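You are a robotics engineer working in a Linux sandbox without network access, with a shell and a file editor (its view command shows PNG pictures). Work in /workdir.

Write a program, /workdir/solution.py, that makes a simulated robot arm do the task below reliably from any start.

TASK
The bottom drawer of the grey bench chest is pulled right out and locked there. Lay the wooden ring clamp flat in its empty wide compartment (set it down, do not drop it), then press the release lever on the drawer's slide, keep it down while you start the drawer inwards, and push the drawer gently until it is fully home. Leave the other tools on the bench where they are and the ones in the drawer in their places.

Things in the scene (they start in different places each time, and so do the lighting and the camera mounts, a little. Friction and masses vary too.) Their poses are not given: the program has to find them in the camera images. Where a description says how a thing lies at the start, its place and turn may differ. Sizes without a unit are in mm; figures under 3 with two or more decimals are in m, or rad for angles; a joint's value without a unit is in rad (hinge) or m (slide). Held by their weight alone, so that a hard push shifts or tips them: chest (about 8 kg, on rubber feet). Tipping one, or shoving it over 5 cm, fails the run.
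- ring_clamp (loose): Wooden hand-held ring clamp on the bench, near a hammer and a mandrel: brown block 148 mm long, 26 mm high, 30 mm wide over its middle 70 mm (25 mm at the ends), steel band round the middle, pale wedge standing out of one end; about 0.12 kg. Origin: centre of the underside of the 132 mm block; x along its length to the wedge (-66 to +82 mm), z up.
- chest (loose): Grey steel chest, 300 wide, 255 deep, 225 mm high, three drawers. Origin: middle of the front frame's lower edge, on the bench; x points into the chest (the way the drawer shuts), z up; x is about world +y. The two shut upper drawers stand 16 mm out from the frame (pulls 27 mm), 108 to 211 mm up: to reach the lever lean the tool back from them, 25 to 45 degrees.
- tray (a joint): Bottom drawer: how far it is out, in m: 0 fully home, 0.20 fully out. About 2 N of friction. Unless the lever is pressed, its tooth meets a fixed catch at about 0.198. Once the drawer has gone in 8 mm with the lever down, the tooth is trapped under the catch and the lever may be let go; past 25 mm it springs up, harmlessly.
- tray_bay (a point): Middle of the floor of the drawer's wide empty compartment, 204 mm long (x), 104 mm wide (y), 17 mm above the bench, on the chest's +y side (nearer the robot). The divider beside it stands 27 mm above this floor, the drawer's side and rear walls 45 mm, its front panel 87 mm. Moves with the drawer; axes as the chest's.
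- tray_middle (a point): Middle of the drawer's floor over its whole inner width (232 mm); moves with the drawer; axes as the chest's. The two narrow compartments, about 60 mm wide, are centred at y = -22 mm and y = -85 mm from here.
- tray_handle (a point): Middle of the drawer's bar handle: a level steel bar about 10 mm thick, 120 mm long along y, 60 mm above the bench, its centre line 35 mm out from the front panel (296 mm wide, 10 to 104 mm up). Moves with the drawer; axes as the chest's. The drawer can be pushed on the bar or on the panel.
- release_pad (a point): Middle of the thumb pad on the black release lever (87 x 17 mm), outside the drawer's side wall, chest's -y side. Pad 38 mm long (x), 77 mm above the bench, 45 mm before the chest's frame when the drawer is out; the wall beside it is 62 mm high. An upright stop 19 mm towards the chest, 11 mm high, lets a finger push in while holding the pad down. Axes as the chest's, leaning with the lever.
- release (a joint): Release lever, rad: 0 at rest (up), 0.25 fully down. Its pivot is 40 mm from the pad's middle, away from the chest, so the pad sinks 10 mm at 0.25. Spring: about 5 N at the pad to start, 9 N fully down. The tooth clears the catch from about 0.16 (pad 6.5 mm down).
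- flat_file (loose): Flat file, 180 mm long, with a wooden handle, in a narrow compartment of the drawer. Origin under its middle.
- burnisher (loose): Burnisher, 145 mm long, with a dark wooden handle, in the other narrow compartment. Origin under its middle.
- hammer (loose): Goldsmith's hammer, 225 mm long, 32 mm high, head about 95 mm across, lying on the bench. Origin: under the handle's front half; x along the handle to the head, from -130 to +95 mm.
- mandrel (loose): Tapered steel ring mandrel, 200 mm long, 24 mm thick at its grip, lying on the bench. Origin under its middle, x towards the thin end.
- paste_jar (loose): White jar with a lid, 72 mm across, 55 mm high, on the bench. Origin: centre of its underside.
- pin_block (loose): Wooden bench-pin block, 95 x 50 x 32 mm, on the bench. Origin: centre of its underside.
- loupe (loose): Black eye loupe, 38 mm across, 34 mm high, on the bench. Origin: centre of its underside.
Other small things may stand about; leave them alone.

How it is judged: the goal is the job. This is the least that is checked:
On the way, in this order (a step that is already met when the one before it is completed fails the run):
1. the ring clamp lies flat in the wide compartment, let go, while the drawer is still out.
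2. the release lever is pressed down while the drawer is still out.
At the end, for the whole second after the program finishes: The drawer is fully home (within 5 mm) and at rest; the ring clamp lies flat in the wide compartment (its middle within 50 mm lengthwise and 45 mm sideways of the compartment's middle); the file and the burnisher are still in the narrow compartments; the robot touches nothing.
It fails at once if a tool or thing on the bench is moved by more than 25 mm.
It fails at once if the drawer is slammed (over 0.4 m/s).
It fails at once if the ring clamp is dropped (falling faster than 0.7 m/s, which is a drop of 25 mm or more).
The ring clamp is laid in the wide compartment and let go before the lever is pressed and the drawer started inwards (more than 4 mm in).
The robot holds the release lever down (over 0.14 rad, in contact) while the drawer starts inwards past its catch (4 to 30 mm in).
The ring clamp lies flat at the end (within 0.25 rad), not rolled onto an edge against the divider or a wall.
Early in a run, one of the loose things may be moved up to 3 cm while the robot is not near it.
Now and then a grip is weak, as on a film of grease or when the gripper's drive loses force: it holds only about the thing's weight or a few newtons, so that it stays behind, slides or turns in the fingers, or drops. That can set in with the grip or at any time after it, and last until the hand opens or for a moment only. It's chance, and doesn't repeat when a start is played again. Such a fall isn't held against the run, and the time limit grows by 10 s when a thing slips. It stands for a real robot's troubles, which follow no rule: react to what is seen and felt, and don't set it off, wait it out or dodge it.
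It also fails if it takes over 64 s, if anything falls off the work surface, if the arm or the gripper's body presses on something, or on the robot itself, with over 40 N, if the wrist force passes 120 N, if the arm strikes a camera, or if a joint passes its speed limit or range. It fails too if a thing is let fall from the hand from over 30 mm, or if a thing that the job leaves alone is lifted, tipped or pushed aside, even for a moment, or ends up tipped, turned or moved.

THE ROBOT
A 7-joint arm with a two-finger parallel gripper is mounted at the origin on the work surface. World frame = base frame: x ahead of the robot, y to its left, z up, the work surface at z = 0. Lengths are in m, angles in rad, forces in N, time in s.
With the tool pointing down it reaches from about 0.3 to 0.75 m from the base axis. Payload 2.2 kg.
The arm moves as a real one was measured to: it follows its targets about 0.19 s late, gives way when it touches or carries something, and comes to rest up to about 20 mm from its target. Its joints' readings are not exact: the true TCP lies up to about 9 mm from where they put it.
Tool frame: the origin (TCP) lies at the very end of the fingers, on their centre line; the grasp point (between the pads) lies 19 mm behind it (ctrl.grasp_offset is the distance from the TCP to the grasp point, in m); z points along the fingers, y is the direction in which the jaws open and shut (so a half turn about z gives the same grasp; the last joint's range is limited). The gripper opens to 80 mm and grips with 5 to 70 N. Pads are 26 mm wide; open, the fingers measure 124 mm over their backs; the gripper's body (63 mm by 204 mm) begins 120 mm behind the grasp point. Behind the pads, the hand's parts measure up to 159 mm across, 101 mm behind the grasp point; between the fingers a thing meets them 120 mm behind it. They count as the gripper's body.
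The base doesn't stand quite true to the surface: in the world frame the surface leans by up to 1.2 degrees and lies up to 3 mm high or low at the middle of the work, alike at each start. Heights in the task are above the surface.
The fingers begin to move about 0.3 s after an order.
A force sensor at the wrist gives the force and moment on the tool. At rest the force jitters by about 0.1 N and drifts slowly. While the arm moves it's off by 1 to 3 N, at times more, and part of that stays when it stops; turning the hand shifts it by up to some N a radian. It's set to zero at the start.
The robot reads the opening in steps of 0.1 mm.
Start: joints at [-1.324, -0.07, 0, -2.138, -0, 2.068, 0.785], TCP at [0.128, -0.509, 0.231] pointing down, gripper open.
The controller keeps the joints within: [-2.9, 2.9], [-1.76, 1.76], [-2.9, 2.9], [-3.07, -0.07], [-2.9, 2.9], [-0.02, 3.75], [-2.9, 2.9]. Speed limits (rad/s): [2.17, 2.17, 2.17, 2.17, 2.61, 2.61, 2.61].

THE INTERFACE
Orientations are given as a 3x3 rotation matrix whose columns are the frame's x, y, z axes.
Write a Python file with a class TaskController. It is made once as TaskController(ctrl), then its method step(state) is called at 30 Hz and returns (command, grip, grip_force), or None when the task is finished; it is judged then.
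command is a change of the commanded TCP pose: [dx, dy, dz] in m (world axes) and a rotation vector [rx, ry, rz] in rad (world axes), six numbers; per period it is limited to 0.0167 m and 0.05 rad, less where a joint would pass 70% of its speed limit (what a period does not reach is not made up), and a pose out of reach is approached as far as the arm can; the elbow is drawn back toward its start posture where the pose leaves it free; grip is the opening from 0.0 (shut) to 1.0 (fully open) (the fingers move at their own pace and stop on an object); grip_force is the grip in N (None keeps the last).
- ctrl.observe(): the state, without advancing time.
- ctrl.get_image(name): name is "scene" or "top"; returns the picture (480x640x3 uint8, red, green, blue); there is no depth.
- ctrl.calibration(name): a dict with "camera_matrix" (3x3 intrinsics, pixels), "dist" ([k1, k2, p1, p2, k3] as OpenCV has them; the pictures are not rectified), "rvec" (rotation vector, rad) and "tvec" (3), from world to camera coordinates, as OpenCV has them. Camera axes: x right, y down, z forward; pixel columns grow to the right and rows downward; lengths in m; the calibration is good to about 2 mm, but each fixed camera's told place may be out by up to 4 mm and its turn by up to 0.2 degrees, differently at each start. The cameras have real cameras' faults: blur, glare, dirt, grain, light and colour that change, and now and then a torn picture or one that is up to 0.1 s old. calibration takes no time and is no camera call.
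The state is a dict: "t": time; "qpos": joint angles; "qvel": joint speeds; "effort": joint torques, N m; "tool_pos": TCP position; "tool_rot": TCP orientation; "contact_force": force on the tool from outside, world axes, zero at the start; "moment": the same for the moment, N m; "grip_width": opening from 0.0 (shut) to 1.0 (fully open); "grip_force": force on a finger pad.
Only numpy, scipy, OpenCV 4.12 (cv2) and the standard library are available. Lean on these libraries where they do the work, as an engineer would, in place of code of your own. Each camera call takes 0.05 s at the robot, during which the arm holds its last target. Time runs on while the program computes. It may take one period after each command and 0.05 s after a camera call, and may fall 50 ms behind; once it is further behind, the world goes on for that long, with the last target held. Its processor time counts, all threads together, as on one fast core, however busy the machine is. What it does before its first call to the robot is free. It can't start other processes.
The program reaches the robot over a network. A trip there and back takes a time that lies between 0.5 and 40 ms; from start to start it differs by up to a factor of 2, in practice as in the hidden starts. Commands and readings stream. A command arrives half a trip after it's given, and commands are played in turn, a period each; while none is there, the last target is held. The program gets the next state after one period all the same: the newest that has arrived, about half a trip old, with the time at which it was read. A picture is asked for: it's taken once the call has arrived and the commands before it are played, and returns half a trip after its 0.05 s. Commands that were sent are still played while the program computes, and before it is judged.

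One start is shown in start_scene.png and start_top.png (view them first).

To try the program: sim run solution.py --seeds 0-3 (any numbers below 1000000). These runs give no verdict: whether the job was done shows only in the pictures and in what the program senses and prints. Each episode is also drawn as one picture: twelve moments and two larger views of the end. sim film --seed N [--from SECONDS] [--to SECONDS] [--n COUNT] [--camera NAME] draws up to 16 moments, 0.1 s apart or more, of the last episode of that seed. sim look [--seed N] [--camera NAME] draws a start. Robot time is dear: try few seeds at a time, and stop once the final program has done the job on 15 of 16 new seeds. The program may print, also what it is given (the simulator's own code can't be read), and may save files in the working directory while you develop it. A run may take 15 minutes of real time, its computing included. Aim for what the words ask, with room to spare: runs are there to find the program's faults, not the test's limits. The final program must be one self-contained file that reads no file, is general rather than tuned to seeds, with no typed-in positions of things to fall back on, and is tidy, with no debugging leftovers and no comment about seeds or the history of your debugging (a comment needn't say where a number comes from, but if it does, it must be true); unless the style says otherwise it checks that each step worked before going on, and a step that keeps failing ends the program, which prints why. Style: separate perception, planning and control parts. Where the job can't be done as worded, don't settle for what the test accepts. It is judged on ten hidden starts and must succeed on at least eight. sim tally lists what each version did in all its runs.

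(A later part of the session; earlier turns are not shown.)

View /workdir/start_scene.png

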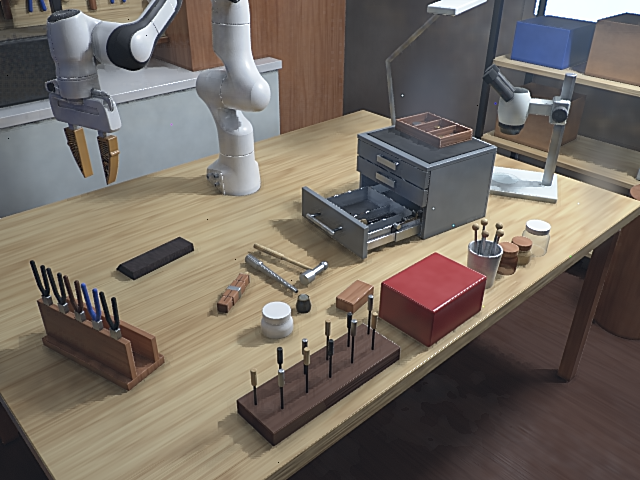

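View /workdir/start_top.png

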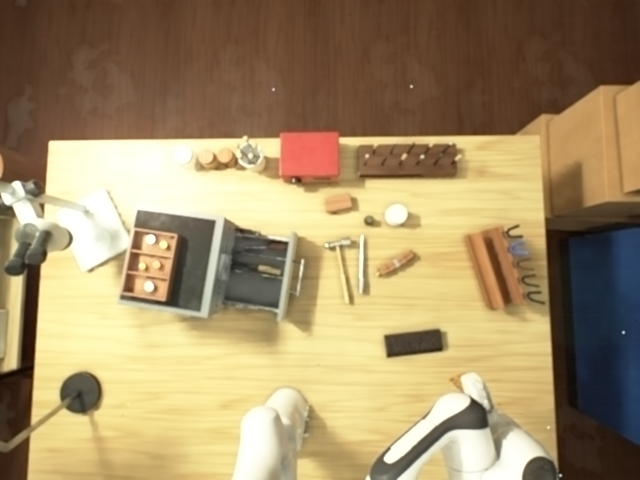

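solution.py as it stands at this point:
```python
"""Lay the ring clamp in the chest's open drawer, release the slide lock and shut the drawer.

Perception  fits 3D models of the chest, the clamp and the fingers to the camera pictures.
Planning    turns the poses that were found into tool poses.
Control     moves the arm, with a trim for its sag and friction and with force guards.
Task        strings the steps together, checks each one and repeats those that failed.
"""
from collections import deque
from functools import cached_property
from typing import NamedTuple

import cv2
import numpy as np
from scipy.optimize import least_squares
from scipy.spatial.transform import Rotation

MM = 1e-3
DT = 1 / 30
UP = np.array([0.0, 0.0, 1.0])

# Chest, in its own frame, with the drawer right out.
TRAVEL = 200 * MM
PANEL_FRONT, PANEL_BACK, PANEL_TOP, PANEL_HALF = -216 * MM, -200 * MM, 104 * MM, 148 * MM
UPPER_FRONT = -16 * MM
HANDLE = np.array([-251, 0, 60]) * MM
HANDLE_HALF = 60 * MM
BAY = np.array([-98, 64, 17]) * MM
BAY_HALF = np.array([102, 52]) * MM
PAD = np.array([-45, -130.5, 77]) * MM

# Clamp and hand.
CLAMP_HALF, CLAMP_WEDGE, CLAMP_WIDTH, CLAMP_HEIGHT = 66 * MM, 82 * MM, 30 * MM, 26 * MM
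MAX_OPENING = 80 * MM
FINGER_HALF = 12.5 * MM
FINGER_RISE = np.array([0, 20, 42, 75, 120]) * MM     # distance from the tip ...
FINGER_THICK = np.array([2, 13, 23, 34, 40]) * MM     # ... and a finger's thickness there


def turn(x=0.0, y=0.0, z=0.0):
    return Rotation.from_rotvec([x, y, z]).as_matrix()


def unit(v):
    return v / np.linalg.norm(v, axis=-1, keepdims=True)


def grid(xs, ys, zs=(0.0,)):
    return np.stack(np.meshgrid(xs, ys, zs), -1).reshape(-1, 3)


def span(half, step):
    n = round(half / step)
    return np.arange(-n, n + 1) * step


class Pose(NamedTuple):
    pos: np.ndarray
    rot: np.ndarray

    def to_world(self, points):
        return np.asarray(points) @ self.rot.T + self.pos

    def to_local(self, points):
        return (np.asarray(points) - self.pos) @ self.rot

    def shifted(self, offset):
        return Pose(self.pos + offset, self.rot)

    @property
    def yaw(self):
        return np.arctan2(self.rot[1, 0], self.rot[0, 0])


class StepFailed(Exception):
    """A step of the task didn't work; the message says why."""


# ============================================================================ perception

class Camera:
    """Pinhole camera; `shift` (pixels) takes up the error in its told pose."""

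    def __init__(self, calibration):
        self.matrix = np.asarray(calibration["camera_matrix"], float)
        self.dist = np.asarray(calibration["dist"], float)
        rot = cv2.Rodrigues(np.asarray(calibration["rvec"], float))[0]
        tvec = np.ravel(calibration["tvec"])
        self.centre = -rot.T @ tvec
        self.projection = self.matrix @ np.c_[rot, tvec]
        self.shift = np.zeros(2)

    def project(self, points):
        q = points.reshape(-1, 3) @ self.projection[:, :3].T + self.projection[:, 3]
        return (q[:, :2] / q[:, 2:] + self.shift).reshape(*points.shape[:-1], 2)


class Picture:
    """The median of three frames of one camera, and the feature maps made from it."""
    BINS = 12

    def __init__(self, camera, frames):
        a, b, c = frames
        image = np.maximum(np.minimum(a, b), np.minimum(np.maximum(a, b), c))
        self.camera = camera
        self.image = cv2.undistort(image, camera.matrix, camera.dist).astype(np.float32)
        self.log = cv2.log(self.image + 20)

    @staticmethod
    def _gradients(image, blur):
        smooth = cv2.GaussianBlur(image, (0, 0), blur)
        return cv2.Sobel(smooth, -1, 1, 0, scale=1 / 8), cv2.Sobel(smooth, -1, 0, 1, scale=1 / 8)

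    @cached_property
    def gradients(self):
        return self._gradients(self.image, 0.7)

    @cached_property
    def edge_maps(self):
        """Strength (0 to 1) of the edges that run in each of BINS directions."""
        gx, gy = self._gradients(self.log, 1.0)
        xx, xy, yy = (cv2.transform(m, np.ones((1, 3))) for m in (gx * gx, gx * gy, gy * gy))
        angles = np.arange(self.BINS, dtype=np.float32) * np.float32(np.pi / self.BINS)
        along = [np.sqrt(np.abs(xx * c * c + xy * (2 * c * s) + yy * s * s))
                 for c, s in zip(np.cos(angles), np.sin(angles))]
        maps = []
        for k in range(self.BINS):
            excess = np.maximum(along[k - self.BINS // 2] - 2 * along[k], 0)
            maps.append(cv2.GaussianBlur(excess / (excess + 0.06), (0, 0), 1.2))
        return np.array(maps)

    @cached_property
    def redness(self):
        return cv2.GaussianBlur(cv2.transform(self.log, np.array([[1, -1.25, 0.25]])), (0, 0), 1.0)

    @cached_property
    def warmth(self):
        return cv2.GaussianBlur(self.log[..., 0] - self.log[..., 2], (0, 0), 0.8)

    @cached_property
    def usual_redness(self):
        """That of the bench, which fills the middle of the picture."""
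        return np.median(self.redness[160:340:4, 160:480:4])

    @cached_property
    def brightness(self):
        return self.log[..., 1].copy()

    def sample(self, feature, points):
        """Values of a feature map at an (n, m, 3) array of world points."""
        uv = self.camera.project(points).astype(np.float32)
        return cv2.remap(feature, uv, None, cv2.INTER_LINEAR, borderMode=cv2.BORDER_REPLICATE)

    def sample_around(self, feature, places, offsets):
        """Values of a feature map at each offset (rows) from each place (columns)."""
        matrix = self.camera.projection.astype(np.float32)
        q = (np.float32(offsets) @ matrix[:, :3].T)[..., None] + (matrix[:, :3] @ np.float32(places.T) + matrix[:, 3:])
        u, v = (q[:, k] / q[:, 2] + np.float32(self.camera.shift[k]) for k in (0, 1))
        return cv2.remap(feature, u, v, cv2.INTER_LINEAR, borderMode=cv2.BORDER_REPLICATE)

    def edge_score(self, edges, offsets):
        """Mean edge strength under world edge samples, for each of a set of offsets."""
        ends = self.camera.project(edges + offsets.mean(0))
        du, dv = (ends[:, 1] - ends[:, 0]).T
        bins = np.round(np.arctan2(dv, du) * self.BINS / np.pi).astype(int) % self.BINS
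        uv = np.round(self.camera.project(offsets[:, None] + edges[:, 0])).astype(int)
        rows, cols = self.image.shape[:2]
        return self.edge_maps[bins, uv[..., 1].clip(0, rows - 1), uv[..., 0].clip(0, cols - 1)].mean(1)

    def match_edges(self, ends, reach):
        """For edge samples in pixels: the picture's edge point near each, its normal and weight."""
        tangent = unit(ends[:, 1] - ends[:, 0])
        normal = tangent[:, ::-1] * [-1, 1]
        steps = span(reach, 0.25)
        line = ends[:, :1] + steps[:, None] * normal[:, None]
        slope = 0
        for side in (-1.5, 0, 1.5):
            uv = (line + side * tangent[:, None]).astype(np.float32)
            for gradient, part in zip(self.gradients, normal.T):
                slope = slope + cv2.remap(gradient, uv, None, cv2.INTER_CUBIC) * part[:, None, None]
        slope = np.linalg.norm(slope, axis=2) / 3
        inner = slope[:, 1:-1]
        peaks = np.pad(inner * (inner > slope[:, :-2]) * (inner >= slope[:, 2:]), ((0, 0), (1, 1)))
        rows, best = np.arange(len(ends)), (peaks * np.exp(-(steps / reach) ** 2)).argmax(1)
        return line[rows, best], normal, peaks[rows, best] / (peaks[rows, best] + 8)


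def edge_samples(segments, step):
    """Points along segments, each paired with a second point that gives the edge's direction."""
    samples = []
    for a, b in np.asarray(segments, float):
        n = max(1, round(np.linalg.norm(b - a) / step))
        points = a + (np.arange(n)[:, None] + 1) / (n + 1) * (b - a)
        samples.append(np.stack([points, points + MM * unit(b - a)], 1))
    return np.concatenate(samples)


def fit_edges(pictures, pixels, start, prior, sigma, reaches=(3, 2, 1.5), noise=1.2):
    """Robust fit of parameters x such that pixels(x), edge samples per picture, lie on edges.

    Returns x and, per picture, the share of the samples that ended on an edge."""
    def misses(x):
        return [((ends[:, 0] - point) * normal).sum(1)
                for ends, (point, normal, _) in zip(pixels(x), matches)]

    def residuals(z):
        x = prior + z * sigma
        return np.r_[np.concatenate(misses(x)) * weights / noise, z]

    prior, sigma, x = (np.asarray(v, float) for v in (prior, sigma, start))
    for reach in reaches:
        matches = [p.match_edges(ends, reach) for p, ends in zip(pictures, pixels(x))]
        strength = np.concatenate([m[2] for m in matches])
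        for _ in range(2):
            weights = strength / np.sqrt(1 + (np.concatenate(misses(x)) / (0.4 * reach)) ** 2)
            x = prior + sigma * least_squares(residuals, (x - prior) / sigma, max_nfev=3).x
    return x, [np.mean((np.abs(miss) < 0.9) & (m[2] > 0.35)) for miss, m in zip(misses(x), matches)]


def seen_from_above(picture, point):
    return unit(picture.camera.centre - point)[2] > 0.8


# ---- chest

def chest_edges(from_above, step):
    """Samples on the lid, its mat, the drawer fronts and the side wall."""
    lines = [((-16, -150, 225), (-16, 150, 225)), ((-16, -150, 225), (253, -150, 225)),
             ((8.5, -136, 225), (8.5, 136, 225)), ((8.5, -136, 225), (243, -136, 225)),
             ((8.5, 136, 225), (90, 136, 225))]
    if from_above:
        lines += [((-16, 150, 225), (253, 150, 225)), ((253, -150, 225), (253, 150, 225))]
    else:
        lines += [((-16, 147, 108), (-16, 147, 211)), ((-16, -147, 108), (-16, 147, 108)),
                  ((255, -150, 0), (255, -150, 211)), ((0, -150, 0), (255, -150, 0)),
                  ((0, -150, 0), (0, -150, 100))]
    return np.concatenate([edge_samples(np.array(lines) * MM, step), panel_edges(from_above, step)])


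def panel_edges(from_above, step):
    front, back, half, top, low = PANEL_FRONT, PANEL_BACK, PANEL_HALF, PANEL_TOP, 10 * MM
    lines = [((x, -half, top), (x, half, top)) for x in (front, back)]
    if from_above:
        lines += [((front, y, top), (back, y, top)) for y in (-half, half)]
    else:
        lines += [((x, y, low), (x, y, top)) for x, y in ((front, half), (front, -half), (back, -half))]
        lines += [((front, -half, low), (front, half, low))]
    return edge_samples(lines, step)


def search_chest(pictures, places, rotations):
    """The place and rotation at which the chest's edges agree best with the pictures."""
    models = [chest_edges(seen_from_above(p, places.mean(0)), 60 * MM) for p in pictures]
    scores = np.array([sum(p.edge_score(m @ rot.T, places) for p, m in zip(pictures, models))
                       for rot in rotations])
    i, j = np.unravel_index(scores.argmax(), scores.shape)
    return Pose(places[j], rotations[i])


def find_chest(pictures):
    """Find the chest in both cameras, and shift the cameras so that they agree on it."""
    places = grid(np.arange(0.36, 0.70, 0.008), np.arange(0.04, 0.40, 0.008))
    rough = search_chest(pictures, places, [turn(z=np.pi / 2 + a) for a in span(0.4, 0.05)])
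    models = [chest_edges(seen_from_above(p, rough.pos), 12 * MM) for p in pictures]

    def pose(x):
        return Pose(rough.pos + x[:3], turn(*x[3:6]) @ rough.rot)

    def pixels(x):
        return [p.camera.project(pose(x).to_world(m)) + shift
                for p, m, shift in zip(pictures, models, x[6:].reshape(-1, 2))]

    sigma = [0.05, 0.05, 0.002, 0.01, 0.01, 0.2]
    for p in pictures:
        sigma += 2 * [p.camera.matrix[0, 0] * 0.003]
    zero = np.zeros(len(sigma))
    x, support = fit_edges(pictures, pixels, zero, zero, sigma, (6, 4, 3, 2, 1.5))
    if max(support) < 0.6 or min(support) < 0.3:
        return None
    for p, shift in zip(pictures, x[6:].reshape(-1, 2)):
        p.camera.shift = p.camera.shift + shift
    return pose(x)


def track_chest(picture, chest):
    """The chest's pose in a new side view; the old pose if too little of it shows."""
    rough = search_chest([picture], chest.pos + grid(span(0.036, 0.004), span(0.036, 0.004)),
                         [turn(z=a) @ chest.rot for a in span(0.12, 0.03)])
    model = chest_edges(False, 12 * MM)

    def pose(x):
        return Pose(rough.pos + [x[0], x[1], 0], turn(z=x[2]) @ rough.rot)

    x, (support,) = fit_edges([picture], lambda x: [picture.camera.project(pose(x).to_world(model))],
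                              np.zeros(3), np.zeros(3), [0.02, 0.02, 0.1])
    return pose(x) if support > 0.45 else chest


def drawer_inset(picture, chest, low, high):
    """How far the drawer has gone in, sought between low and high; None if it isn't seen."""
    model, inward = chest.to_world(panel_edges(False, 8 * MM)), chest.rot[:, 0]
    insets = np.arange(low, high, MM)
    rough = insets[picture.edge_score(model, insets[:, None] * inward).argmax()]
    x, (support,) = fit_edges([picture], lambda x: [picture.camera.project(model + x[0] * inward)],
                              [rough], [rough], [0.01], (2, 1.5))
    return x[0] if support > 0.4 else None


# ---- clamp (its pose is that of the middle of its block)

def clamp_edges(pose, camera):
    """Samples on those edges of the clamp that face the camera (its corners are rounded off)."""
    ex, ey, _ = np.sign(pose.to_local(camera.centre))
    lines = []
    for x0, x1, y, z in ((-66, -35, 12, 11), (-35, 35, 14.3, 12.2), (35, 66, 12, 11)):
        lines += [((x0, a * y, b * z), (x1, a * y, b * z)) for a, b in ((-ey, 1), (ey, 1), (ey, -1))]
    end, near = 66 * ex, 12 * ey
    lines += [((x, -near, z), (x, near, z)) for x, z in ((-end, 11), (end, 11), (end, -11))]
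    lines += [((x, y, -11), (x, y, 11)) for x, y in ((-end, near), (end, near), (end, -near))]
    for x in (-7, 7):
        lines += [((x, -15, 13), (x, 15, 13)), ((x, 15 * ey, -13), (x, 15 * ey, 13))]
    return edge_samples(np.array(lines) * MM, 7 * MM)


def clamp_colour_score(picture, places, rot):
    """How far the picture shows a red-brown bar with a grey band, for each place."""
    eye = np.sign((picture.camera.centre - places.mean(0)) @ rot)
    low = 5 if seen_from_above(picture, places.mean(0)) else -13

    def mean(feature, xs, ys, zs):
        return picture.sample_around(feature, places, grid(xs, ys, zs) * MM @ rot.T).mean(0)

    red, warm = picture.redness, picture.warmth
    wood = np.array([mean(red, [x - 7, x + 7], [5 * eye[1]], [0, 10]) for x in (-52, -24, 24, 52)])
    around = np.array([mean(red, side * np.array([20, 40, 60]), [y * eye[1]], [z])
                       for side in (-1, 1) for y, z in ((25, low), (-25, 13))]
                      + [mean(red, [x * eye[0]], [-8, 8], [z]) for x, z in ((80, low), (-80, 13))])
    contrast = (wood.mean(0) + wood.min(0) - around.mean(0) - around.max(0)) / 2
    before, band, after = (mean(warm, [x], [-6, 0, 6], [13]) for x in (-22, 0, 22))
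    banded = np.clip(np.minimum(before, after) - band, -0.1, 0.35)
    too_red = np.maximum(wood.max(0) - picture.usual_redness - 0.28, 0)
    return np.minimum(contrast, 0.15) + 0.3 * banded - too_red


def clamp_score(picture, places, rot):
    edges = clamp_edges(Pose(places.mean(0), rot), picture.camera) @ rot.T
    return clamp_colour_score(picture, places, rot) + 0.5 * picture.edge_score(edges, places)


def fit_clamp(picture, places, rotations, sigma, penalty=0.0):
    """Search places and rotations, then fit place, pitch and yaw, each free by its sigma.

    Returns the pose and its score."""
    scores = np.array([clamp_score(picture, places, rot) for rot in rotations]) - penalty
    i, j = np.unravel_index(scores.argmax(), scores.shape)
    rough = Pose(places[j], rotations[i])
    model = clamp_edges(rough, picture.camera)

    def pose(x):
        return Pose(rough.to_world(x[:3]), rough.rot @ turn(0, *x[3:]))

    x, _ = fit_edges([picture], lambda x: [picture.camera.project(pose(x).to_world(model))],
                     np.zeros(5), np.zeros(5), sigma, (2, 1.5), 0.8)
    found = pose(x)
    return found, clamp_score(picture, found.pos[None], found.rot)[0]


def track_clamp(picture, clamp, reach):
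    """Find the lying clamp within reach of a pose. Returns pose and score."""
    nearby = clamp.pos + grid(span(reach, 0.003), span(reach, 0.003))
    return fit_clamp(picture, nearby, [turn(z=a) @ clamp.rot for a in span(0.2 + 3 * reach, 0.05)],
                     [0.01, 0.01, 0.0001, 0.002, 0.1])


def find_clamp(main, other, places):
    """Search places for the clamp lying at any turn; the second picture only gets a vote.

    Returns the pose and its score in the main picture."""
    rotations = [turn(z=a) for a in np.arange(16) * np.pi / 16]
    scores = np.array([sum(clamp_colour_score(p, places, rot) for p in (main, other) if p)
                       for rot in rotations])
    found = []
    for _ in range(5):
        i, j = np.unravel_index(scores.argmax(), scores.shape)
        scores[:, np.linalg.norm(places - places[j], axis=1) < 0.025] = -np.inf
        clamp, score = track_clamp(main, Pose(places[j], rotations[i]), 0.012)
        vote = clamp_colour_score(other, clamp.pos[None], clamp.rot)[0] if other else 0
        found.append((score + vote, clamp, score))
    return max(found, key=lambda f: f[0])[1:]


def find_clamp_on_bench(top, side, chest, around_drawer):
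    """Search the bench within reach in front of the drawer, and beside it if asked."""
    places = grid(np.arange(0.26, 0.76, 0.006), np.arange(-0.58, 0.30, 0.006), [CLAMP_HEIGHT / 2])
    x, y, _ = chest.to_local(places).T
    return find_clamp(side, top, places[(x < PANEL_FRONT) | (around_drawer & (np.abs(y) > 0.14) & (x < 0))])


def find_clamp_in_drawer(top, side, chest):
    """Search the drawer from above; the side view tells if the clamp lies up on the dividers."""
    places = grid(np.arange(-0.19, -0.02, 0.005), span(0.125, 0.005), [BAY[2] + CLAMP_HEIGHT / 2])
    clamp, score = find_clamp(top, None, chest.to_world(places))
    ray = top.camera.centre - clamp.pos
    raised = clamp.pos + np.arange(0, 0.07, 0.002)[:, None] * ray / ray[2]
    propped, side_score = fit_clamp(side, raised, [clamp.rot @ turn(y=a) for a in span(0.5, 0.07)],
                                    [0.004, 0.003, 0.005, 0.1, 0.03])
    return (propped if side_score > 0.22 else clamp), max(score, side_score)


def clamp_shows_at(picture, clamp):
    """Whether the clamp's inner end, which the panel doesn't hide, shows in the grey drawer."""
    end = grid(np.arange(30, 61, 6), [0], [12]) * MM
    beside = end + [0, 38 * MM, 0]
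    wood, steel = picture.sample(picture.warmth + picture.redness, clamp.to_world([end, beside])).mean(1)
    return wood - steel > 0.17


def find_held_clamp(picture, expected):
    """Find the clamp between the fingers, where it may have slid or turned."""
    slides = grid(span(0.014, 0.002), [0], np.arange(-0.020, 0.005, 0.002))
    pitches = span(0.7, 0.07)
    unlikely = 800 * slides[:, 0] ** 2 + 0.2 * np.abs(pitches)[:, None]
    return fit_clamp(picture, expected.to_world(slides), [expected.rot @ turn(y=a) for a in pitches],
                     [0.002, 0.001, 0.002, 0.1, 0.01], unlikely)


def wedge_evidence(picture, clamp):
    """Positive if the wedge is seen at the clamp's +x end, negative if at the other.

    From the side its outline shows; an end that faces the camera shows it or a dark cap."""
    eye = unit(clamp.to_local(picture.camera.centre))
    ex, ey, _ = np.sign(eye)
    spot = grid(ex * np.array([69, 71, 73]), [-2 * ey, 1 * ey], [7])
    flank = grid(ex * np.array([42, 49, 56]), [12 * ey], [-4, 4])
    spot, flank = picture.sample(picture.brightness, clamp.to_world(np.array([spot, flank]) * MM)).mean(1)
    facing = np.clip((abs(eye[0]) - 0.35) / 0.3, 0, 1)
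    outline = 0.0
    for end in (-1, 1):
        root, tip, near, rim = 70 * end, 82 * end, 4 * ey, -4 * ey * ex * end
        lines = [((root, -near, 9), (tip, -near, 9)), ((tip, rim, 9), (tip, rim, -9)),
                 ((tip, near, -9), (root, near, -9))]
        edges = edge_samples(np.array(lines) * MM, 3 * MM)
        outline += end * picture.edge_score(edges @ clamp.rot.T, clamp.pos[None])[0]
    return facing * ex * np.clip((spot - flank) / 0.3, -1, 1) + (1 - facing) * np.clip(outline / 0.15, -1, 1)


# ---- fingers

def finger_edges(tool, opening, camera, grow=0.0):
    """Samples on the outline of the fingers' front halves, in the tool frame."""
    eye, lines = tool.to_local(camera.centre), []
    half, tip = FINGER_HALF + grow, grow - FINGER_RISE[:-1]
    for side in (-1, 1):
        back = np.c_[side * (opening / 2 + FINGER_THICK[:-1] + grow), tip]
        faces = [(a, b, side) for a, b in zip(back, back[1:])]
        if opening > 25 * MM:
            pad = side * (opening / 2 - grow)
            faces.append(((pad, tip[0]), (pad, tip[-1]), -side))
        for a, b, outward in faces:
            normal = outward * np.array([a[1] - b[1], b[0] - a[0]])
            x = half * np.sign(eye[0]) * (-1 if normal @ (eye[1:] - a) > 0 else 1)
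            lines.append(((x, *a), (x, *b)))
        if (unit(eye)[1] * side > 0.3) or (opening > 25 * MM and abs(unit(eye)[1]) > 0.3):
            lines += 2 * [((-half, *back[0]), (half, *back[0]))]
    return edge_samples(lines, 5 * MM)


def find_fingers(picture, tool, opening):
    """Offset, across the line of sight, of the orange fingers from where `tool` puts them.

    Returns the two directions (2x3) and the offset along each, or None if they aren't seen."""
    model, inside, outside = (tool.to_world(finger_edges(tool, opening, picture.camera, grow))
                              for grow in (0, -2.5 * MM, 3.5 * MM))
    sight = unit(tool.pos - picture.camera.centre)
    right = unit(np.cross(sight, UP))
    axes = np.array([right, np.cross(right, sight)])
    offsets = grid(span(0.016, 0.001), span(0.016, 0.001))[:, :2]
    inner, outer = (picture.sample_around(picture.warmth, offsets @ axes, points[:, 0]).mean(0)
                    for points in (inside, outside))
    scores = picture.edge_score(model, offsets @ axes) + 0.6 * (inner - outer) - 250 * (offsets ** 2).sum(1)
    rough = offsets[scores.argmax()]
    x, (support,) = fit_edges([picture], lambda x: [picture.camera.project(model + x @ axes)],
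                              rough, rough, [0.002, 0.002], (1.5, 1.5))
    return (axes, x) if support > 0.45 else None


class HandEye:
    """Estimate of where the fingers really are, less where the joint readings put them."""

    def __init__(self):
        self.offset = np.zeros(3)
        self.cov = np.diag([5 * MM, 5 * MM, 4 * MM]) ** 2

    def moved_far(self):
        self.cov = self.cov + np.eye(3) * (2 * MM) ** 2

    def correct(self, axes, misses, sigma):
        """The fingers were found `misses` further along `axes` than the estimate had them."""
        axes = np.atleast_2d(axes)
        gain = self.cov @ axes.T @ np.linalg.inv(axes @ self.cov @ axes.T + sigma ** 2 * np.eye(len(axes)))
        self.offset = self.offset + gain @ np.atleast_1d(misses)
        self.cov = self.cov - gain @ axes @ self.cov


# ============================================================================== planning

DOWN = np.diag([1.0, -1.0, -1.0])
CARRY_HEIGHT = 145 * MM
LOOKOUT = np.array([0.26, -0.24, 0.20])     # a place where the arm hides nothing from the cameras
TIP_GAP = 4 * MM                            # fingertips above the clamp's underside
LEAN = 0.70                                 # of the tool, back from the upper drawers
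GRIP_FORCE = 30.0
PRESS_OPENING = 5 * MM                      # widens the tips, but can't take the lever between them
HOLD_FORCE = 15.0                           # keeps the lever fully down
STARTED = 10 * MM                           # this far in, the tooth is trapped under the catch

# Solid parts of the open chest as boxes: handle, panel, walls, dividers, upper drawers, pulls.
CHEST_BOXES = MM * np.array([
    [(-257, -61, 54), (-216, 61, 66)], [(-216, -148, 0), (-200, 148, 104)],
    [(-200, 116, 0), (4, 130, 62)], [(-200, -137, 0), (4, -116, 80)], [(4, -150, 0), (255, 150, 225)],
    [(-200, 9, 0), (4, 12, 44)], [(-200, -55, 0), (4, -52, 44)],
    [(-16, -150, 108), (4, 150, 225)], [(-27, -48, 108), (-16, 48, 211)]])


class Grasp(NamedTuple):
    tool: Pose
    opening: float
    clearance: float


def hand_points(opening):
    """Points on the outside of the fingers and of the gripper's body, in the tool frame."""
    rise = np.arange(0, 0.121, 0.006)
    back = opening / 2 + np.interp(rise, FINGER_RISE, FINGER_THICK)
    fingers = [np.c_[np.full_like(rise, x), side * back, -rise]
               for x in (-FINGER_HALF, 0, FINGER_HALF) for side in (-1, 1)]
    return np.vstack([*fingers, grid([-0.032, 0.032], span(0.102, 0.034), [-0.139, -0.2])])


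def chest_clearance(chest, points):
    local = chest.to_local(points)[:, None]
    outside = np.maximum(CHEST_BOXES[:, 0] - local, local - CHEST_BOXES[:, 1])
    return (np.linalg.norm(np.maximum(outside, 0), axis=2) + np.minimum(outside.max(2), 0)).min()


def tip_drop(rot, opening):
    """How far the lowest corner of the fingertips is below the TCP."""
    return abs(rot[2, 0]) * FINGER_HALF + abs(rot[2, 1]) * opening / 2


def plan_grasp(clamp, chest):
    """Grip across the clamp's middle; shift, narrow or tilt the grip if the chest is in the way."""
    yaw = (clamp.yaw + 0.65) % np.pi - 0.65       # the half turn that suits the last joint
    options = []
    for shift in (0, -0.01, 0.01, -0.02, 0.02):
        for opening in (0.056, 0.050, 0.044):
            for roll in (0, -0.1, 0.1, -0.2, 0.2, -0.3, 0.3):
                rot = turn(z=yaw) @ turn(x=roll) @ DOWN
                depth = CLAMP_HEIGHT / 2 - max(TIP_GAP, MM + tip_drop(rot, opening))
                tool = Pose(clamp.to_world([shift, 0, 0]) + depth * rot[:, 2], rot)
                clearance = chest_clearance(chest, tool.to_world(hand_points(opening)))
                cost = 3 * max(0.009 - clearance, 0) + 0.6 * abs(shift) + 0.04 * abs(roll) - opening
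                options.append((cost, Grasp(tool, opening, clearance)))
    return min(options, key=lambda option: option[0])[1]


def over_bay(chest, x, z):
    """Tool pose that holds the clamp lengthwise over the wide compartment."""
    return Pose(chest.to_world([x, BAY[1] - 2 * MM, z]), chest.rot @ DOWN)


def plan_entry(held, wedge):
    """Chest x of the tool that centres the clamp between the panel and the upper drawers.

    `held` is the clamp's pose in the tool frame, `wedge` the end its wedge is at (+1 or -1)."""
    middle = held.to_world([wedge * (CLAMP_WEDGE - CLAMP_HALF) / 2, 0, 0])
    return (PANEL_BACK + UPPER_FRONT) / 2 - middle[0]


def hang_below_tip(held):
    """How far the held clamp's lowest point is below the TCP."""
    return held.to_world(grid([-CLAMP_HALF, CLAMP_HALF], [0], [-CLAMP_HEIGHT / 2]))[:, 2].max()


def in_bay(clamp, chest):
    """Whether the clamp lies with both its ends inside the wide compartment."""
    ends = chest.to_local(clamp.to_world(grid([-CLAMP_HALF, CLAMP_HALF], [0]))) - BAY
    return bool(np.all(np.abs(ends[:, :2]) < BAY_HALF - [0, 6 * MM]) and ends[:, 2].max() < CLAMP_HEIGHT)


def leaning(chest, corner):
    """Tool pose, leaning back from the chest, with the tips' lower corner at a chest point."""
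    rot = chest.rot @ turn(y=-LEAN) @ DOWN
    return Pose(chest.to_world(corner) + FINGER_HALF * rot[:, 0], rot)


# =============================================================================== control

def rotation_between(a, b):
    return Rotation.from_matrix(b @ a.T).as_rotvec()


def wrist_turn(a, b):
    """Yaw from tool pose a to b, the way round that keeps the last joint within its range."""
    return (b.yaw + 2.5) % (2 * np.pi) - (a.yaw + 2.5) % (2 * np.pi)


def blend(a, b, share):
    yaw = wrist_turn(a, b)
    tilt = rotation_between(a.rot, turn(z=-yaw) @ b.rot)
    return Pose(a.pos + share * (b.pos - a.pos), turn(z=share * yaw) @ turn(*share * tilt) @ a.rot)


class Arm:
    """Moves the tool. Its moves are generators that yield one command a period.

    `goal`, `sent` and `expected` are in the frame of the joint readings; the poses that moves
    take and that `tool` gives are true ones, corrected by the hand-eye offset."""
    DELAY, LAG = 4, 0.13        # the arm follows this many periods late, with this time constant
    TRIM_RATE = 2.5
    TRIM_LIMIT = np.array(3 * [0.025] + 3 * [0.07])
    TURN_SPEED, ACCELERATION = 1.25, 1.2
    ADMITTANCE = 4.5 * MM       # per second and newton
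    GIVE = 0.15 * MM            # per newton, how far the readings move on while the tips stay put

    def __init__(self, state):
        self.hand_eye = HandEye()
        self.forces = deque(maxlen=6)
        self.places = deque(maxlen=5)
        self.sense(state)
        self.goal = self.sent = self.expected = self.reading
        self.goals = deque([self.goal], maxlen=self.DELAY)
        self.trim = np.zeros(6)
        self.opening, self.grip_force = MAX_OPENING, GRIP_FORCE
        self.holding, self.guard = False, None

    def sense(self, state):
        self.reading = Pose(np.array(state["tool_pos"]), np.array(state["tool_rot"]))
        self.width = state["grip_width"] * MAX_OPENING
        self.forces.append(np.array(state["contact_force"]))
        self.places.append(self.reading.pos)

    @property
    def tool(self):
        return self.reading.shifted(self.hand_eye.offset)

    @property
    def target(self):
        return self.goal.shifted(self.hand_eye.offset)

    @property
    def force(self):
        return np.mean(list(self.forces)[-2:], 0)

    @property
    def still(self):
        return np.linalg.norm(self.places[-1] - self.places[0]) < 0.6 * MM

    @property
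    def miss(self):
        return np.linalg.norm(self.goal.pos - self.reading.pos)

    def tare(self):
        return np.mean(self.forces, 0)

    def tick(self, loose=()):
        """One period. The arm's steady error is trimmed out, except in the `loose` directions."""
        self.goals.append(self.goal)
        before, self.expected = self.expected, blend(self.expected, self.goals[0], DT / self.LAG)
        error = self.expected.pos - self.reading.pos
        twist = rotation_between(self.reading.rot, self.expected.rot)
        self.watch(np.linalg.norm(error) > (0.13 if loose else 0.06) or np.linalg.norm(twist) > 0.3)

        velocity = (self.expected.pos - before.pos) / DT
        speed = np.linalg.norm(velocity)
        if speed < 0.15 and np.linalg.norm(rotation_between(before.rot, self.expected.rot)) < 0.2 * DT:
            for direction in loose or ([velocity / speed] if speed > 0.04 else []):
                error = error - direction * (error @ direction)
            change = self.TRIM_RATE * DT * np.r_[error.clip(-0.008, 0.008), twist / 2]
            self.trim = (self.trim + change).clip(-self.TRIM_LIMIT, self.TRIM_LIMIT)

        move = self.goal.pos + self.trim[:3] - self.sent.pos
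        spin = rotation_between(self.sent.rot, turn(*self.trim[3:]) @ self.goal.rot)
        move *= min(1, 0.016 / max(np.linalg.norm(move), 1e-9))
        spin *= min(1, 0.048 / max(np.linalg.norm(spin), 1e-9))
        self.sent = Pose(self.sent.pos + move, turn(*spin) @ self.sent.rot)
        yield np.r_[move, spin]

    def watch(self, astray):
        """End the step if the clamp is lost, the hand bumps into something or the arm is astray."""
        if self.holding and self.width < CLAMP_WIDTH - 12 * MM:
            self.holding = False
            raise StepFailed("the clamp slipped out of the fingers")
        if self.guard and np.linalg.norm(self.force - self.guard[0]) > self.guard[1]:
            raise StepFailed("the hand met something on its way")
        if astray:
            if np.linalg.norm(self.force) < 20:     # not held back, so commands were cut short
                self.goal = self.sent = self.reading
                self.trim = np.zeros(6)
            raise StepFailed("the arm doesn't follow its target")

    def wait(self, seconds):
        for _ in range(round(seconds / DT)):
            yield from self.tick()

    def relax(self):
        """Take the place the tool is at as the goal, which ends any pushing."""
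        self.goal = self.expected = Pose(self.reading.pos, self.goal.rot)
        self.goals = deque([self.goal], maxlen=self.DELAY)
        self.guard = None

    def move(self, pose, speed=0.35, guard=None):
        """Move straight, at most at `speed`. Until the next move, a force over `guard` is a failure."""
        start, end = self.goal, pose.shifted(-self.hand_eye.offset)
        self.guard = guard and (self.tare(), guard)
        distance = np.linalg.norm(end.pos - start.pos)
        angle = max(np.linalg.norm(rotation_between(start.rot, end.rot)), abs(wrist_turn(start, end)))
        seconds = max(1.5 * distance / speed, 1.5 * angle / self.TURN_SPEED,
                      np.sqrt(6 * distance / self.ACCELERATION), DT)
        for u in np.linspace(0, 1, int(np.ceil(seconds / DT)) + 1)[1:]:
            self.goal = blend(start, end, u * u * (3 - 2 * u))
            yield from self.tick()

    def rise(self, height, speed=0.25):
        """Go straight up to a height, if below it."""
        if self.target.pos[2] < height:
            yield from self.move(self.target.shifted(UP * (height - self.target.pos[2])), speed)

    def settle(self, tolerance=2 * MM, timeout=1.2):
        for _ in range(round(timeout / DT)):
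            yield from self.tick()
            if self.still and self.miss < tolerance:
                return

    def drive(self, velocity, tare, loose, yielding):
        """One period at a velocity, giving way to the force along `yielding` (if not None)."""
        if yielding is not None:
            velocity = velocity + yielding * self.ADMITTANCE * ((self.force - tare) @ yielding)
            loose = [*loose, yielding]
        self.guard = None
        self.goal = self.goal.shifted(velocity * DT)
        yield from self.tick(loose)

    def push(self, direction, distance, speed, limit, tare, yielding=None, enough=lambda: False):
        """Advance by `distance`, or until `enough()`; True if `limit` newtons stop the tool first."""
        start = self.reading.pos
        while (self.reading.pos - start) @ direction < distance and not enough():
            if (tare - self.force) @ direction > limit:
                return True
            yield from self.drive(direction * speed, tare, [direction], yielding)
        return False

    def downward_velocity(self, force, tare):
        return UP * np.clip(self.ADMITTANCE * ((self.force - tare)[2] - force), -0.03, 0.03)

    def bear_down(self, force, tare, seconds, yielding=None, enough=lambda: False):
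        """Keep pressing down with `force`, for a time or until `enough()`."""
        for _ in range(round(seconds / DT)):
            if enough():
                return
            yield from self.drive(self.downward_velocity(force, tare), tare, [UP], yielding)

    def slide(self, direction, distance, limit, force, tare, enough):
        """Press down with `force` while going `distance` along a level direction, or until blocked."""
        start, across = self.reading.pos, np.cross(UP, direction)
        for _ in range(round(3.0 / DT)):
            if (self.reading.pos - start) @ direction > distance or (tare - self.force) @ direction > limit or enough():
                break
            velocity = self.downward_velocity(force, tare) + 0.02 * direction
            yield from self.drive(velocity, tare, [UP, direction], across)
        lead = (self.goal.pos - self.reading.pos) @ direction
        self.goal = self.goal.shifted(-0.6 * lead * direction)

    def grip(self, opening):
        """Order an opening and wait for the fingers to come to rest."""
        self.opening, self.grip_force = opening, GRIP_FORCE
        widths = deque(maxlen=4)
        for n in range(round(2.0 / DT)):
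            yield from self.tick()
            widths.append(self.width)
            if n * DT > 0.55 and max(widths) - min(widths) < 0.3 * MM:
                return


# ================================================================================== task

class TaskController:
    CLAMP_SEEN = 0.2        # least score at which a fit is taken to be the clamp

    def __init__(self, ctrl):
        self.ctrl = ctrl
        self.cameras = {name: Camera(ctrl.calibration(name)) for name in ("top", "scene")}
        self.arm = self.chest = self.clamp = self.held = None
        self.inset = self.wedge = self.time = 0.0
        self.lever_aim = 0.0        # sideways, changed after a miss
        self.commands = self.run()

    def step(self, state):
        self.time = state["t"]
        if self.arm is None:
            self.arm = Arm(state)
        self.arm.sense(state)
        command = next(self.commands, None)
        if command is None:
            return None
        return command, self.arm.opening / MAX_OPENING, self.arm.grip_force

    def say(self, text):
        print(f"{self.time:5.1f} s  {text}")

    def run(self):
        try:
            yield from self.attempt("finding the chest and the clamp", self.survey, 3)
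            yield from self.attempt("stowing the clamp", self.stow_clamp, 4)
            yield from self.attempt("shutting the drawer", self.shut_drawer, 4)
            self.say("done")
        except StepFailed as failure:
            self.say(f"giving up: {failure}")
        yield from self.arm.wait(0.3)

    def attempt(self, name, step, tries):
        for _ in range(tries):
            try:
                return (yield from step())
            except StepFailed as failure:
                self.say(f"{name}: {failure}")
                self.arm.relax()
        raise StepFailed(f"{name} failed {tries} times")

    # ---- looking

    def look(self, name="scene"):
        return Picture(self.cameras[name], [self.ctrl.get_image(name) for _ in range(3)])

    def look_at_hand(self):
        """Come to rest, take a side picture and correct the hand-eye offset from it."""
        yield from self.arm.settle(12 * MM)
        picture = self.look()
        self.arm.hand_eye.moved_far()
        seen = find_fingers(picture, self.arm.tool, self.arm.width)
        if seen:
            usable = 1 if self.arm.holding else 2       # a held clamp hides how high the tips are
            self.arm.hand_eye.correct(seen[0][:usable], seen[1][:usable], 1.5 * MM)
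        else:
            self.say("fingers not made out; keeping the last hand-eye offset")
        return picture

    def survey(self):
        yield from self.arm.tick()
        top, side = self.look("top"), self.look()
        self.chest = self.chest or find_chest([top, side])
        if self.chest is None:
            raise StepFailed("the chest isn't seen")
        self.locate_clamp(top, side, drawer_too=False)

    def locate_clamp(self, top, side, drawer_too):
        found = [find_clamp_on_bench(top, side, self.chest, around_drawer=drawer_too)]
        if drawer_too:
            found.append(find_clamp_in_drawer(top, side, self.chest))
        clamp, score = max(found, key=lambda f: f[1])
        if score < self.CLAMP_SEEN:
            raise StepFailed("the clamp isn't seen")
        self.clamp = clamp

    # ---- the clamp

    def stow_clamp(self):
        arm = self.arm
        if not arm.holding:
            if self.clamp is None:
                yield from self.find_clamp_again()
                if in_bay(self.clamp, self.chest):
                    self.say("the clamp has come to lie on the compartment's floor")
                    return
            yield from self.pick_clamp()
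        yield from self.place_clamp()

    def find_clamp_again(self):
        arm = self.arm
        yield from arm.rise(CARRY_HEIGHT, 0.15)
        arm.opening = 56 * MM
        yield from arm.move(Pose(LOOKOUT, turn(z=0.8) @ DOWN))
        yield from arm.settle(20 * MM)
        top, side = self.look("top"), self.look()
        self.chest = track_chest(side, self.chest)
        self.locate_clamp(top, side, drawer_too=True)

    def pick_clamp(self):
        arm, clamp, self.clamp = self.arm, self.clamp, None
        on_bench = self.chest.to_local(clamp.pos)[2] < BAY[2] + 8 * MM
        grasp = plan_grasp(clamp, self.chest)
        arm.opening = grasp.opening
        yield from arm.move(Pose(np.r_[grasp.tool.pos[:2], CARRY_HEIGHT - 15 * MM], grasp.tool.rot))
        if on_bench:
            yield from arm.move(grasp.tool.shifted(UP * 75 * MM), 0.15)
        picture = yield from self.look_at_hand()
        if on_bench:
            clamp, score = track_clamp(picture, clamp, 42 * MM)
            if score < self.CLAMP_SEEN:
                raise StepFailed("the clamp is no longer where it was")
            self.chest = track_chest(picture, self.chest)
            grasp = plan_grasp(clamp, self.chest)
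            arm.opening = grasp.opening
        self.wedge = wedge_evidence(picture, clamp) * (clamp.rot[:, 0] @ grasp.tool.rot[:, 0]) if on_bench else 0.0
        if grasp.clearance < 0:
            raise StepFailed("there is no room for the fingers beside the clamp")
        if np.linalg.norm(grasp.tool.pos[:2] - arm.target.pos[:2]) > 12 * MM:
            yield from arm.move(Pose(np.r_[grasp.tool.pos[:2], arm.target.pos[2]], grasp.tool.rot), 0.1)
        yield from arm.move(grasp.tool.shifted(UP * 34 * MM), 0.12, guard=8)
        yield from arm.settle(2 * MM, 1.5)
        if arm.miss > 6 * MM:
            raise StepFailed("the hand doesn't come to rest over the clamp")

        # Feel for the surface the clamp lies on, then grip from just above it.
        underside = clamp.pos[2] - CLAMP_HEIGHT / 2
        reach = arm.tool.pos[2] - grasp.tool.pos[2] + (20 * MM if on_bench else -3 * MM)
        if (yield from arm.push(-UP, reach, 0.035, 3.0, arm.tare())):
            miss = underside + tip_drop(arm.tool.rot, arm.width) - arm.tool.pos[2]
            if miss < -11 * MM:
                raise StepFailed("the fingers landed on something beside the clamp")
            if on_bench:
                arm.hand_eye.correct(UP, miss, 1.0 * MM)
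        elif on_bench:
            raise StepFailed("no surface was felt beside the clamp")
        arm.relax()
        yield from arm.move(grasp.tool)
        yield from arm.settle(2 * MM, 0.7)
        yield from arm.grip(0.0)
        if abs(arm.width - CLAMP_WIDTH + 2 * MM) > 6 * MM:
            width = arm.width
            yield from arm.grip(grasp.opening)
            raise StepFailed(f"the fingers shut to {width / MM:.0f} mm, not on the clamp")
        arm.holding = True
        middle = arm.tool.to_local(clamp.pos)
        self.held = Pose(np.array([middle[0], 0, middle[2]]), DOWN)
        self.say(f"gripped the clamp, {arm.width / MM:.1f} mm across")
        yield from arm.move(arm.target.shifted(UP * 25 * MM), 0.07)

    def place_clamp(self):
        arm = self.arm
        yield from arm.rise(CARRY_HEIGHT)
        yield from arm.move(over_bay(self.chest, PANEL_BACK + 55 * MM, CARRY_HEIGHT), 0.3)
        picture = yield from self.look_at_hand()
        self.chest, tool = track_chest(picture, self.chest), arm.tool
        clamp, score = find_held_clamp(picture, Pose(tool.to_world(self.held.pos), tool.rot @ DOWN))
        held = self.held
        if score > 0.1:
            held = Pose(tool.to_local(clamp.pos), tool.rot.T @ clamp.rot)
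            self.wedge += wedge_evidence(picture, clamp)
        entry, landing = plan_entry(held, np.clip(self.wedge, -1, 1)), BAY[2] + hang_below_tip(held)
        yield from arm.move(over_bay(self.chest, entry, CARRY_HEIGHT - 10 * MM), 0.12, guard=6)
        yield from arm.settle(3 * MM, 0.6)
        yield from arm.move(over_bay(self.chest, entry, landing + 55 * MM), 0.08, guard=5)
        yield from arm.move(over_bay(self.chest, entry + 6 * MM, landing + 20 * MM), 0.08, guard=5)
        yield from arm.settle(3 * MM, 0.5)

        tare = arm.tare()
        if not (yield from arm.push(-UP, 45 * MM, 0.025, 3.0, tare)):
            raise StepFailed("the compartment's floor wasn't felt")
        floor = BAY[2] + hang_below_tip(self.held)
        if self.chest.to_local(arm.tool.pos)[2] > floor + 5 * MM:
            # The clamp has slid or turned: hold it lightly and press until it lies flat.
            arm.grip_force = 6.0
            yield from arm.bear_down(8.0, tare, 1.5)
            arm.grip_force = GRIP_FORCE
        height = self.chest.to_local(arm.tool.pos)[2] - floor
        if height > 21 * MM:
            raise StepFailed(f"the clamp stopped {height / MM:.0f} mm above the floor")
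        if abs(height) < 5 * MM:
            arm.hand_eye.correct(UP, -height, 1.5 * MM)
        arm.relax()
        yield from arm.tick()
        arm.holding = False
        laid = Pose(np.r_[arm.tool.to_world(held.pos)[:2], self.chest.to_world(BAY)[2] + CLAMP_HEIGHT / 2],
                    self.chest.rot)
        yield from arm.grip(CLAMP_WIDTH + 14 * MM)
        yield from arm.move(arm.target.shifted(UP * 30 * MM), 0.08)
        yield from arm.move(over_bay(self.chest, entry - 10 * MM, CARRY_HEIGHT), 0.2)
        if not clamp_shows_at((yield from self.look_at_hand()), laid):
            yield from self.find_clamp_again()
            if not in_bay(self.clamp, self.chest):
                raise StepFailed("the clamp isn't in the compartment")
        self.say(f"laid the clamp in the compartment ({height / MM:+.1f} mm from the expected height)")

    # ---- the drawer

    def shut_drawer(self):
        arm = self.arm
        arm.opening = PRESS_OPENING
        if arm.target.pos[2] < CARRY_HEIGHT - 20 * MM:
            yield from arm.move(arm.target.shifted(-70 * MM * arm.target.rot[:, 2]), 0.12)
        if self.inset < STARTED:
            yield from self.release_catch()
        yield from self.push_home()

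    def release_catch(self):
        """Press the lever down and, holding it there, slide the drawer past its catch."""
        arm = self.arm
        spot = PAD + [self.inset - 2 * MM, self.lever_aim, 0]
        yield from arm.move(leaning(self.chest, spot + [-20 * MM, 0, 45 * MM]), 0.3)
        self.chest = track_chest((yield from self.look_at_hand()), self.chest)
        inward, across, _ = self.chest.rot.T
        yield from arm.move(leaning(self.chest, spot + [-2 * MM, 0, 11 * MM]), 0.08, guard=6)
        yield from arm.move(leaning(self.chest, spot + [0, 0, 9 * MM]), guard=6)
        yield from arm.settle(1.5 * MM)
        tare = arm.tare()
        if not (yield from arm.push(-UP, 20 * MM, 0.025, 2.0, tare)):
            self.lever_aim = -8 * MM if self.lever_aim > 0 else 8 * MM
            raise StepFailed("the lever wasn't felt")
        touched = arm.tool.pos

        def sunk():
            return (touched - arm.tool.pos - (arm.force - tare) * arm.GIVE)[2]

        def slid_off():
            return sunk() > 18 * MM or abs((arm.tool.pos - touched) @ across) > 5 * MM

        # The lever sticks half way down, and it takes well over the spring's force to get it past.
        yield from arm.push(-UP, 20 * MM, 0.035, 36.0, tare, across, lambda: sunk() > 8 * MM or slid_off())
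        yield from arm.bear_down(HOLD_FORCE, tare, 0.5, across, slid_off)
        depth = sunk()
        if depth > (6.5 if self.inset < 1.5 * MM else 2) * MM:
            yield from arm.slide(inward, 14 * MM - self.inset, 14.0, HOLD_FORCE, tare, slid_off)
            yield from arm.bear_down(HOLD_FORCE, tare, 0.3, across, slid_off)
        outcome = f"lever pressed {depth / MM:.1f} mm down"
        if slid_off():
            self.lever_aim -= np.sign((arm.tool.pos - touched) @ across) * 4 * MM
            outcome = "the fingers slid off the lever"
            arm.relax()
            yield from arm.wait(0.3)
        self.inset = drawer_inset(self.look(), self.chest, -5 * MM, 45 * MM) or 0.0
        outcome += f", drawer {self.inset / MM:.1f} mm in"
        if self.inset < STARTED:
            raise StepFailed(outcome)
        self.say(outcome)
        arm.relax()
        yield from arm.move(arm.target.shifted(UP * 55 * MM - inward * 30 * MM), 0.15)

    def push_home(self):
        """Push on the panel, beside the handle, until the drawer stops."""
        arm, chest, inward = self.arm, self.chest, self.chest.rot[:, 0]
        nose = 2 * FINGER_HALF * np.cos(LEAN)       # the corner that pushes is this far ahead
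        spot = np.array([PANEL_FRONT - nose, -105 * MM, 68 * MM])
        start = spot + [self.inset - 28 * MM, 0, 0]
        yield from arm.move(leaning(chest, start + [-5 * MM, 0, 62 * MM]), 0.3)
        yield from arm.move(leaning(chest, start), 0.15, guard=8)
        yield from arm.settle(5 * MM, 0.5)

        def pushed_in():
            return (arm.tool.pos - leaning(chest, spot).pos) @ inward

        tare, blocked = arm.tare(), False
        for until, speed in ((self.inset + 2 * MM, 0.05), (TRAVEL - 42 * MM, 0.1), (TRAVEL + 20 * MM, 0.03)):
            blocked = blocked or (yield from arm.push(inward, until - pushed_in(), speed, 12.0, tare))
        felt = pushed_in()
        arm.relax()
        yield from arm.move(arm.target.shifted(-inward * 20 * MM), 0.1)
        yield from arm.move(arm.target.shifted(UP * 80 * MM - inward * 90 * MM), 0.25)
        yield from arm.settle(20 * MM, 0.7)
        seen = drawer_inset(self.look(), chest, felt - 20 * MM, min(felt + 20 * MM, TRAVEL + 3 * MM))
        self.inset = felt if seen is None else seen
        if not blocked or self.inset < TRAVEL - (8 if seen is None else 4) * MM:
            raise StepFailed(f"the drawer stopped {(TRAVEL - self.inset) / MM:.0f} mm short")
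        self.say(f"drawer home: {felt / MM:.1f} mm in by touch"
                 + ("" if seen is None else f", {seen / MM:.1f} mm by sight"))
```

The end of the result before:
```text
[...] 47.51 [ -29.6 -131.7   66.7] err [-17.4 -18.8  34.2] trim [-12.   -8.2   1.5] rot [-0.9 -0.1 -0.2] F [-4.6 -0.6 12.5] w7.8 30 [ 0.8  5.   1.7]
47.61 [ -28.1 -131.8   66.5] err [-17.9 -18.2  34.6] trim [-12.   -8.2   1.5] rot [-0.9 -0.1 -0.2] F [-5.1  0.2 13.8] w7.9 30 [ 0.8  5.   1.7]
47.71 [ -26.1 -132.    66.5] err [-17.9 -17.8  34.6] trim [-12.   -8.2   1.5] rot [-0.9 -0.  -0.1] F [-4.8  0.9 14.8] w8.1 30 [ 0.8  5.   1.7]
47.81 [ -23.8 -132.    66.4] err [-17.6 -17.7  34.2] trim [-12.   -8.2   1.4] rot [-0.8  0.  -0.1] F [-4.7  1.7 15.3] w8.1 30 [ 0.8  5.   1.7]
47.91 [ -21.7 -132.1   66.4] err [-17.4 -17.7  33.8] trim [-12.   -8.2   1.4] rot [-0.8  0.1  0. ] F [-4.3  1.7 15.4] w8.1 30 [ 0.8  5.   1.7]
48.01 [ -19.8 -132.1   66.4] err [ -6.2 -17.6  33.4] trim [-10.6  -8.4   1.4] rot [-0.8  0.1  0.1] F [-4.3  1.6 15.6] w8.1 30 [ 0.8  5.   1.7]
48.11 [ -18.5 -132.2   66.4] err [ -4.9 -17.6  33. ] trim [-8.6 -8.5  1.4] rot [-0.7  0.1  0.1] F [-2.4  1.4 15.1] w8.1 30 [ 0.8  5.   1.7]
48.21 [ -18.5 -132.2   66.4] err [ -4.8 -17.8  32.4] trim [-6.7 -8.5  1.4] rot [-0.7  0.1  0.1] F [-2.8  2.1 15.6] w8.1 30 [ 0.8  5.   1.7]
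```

```bash
cd /workdir && python3 - <<'E'
s=open('solution.py').read()
def rep(a,b):
    global s
    assert s.count(a)==1,(s.count(a),a); s=s.replace(a,b)
rep("""HANDLE = np.array([-251, 0, 60]) * MM
HANDLE_HALF = 60 * MM
""","")
rep("PAD = np.array([-45, -130.5, 77])","PAD = np.array([-45, -132, 77])")
rep("PRESS_OPENING = 5 * MM                      # widens the tips, but can't take the lever between them\n","")
rep("arm.opening = PRESS_OPENING","arm.opening = 0.0")
rep("""        self.lever_aim = 0.0        # sideways, changed after a miss
""","""        self.lever_aim = 0.0        # sideways, changed after a miss
        self.lever_top = 0.0        # the tool's height when it touches the lever at rest
""")
rep("""        touched = arm.tool.pos

        def sunk():
            return (touched - arm.tool.pos - (arm.force - tare) * arm.GIVE)[2]
""","""        touched = arm.tool.pos
        self.lever_top = max(self.lever_top, touched[2])

        def sunk():
            return self.lever_top - arm.tool.pos[2] - (arm.force - tare)[2] * arm.GIVE
""")
rep("if depth > (6.5 if self.inset < 1.5 * MM else 2) * MM:","if depth > 6.5 * MM:")
rep("np.sign((arm.tool.pos - touched) @ across) * 4 * MM","np.sign((arm.tool.pos - touched) @ across) * 3 * MM")
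rep("""        if not (yield from arm.push(-UP, 20 * MM, 0.025, 2.0, tare)):
            self.lever_aim""","""        if not (yield from arm.push(-UP, (22 if self.lever_top else 16) * MM, 0.025, 2.0, tare)):
            self.lever_aim""")
open('solution.py','w').write(s)
E
grep -n "HANDLE\|PRESS_OP" solution.py; cat solution.py devtail.py > dev.py; sim run dev.py --seeds 14,15,18,19 2>&1| grep -v drawn || true
```

```text
seed 14: ran (52.53 s, 0.84 s of it while the program computed)
  peaks (forces smoothed over 0.04 s; joint_speed as a share of its limit): {'wrist_N': 20.4, 'joint_speed': 0.51}
  printed:
    /workdir/logs/r220353023.pkl
     10.7 s  gripped the clamp, 27.9 mm across
     20.6 s  laid the clamp in the compartment (+4.0 mm from the expected height)
     27.5 s  shutting the drawer: the fingers slid off the lever, drawer -0.6 mm in
     35.0 s  shutting the drawer: the fingers slid off the lever, drawer 0.5 mm in
     41.7 s  the fingers slid off the lever, drawer 15.1 mm in
     50.7 s  drawer home: 200.8 mm in by touch, 197.8 mm by sight
     50.7 s  done
seed 15: ran (42.55 s, 0.83 s of it while the program computed)
  peaks (forces smoothed over 0.04 s; joint_speed as a share of its limit): {'wrist_N': 24.3, 'joint_speed': 0.52}
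  printed:
    /workdir/logs/r220353021.pkl
     11.4 s  gripped the clamp, 27.8 mm across
     22.8 s  laid the clamp in the compartment (+1.3 mm from the expected height)
     31.9 s  lever pressed 10.3 mm down, drawer 17.0 mm in
     40.7 s  drawer home: 199.7 mm in by touch, 200.5 mm by sight
     40.7 s  done
seed 18: ran (40.88 s, 0.81 s of it while the program computed)
  peaks (forces smoothed over 0.04 s; joint_speed as a share of its limit): {'wrist_N': 24.34, 'joint_speed': 0.49}
  printed:
    /workdir/logs/r220354987.pkl
     10.0 s  gripped the clamp, 27.9 mm across
     20.9 s  laid the clamp in the compartment (+1.2 mm from the expected height)
     30.2 s  lever pressed 11.4 mm down, drawer 18.3 mm in
     39.0 s  drawer home: 201.8 mm in by touch, 202.7 mm by sight
     39.0 s  done
seed 19: ran (72.08 s, 1.62 s of it while the program computed)
  peaks (forces smoothed over 0.04 s; joint_speed as a share of its limit): {'wrist_N': 17.4, 'joint_speed': 0.5}
  printed:
    /workdir/logs/r220354442.pkl
      9.8 s  gripped the clamp, 27.8 mm across
     10.5 s  stowing the clamp: the clamp slipped out of the fingers
     21.2 s  gripped the clamp, 27.8 mm across
     33.5 s  laid the clamp in the compartment (+4.0 mm from the expected height)
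     40.0 s  shutting the drawer: the fingers slid off the lever, drawer -0.3 mm in
     46.8 s  shutting the drawer: the fingers slid off the lever, drawer 0.1 mm in
     53.4 s  shutting the drawer: the fingers slid off the lever, drawer 1.7 mm in
     61.4 s  lever pressed 12.5 mm down, drawer 17.6 mm in
     70.2 s  drawer home: 199.6 mm in by touch, 198.4 mm by sight
     70.2 s  done
4 run
```

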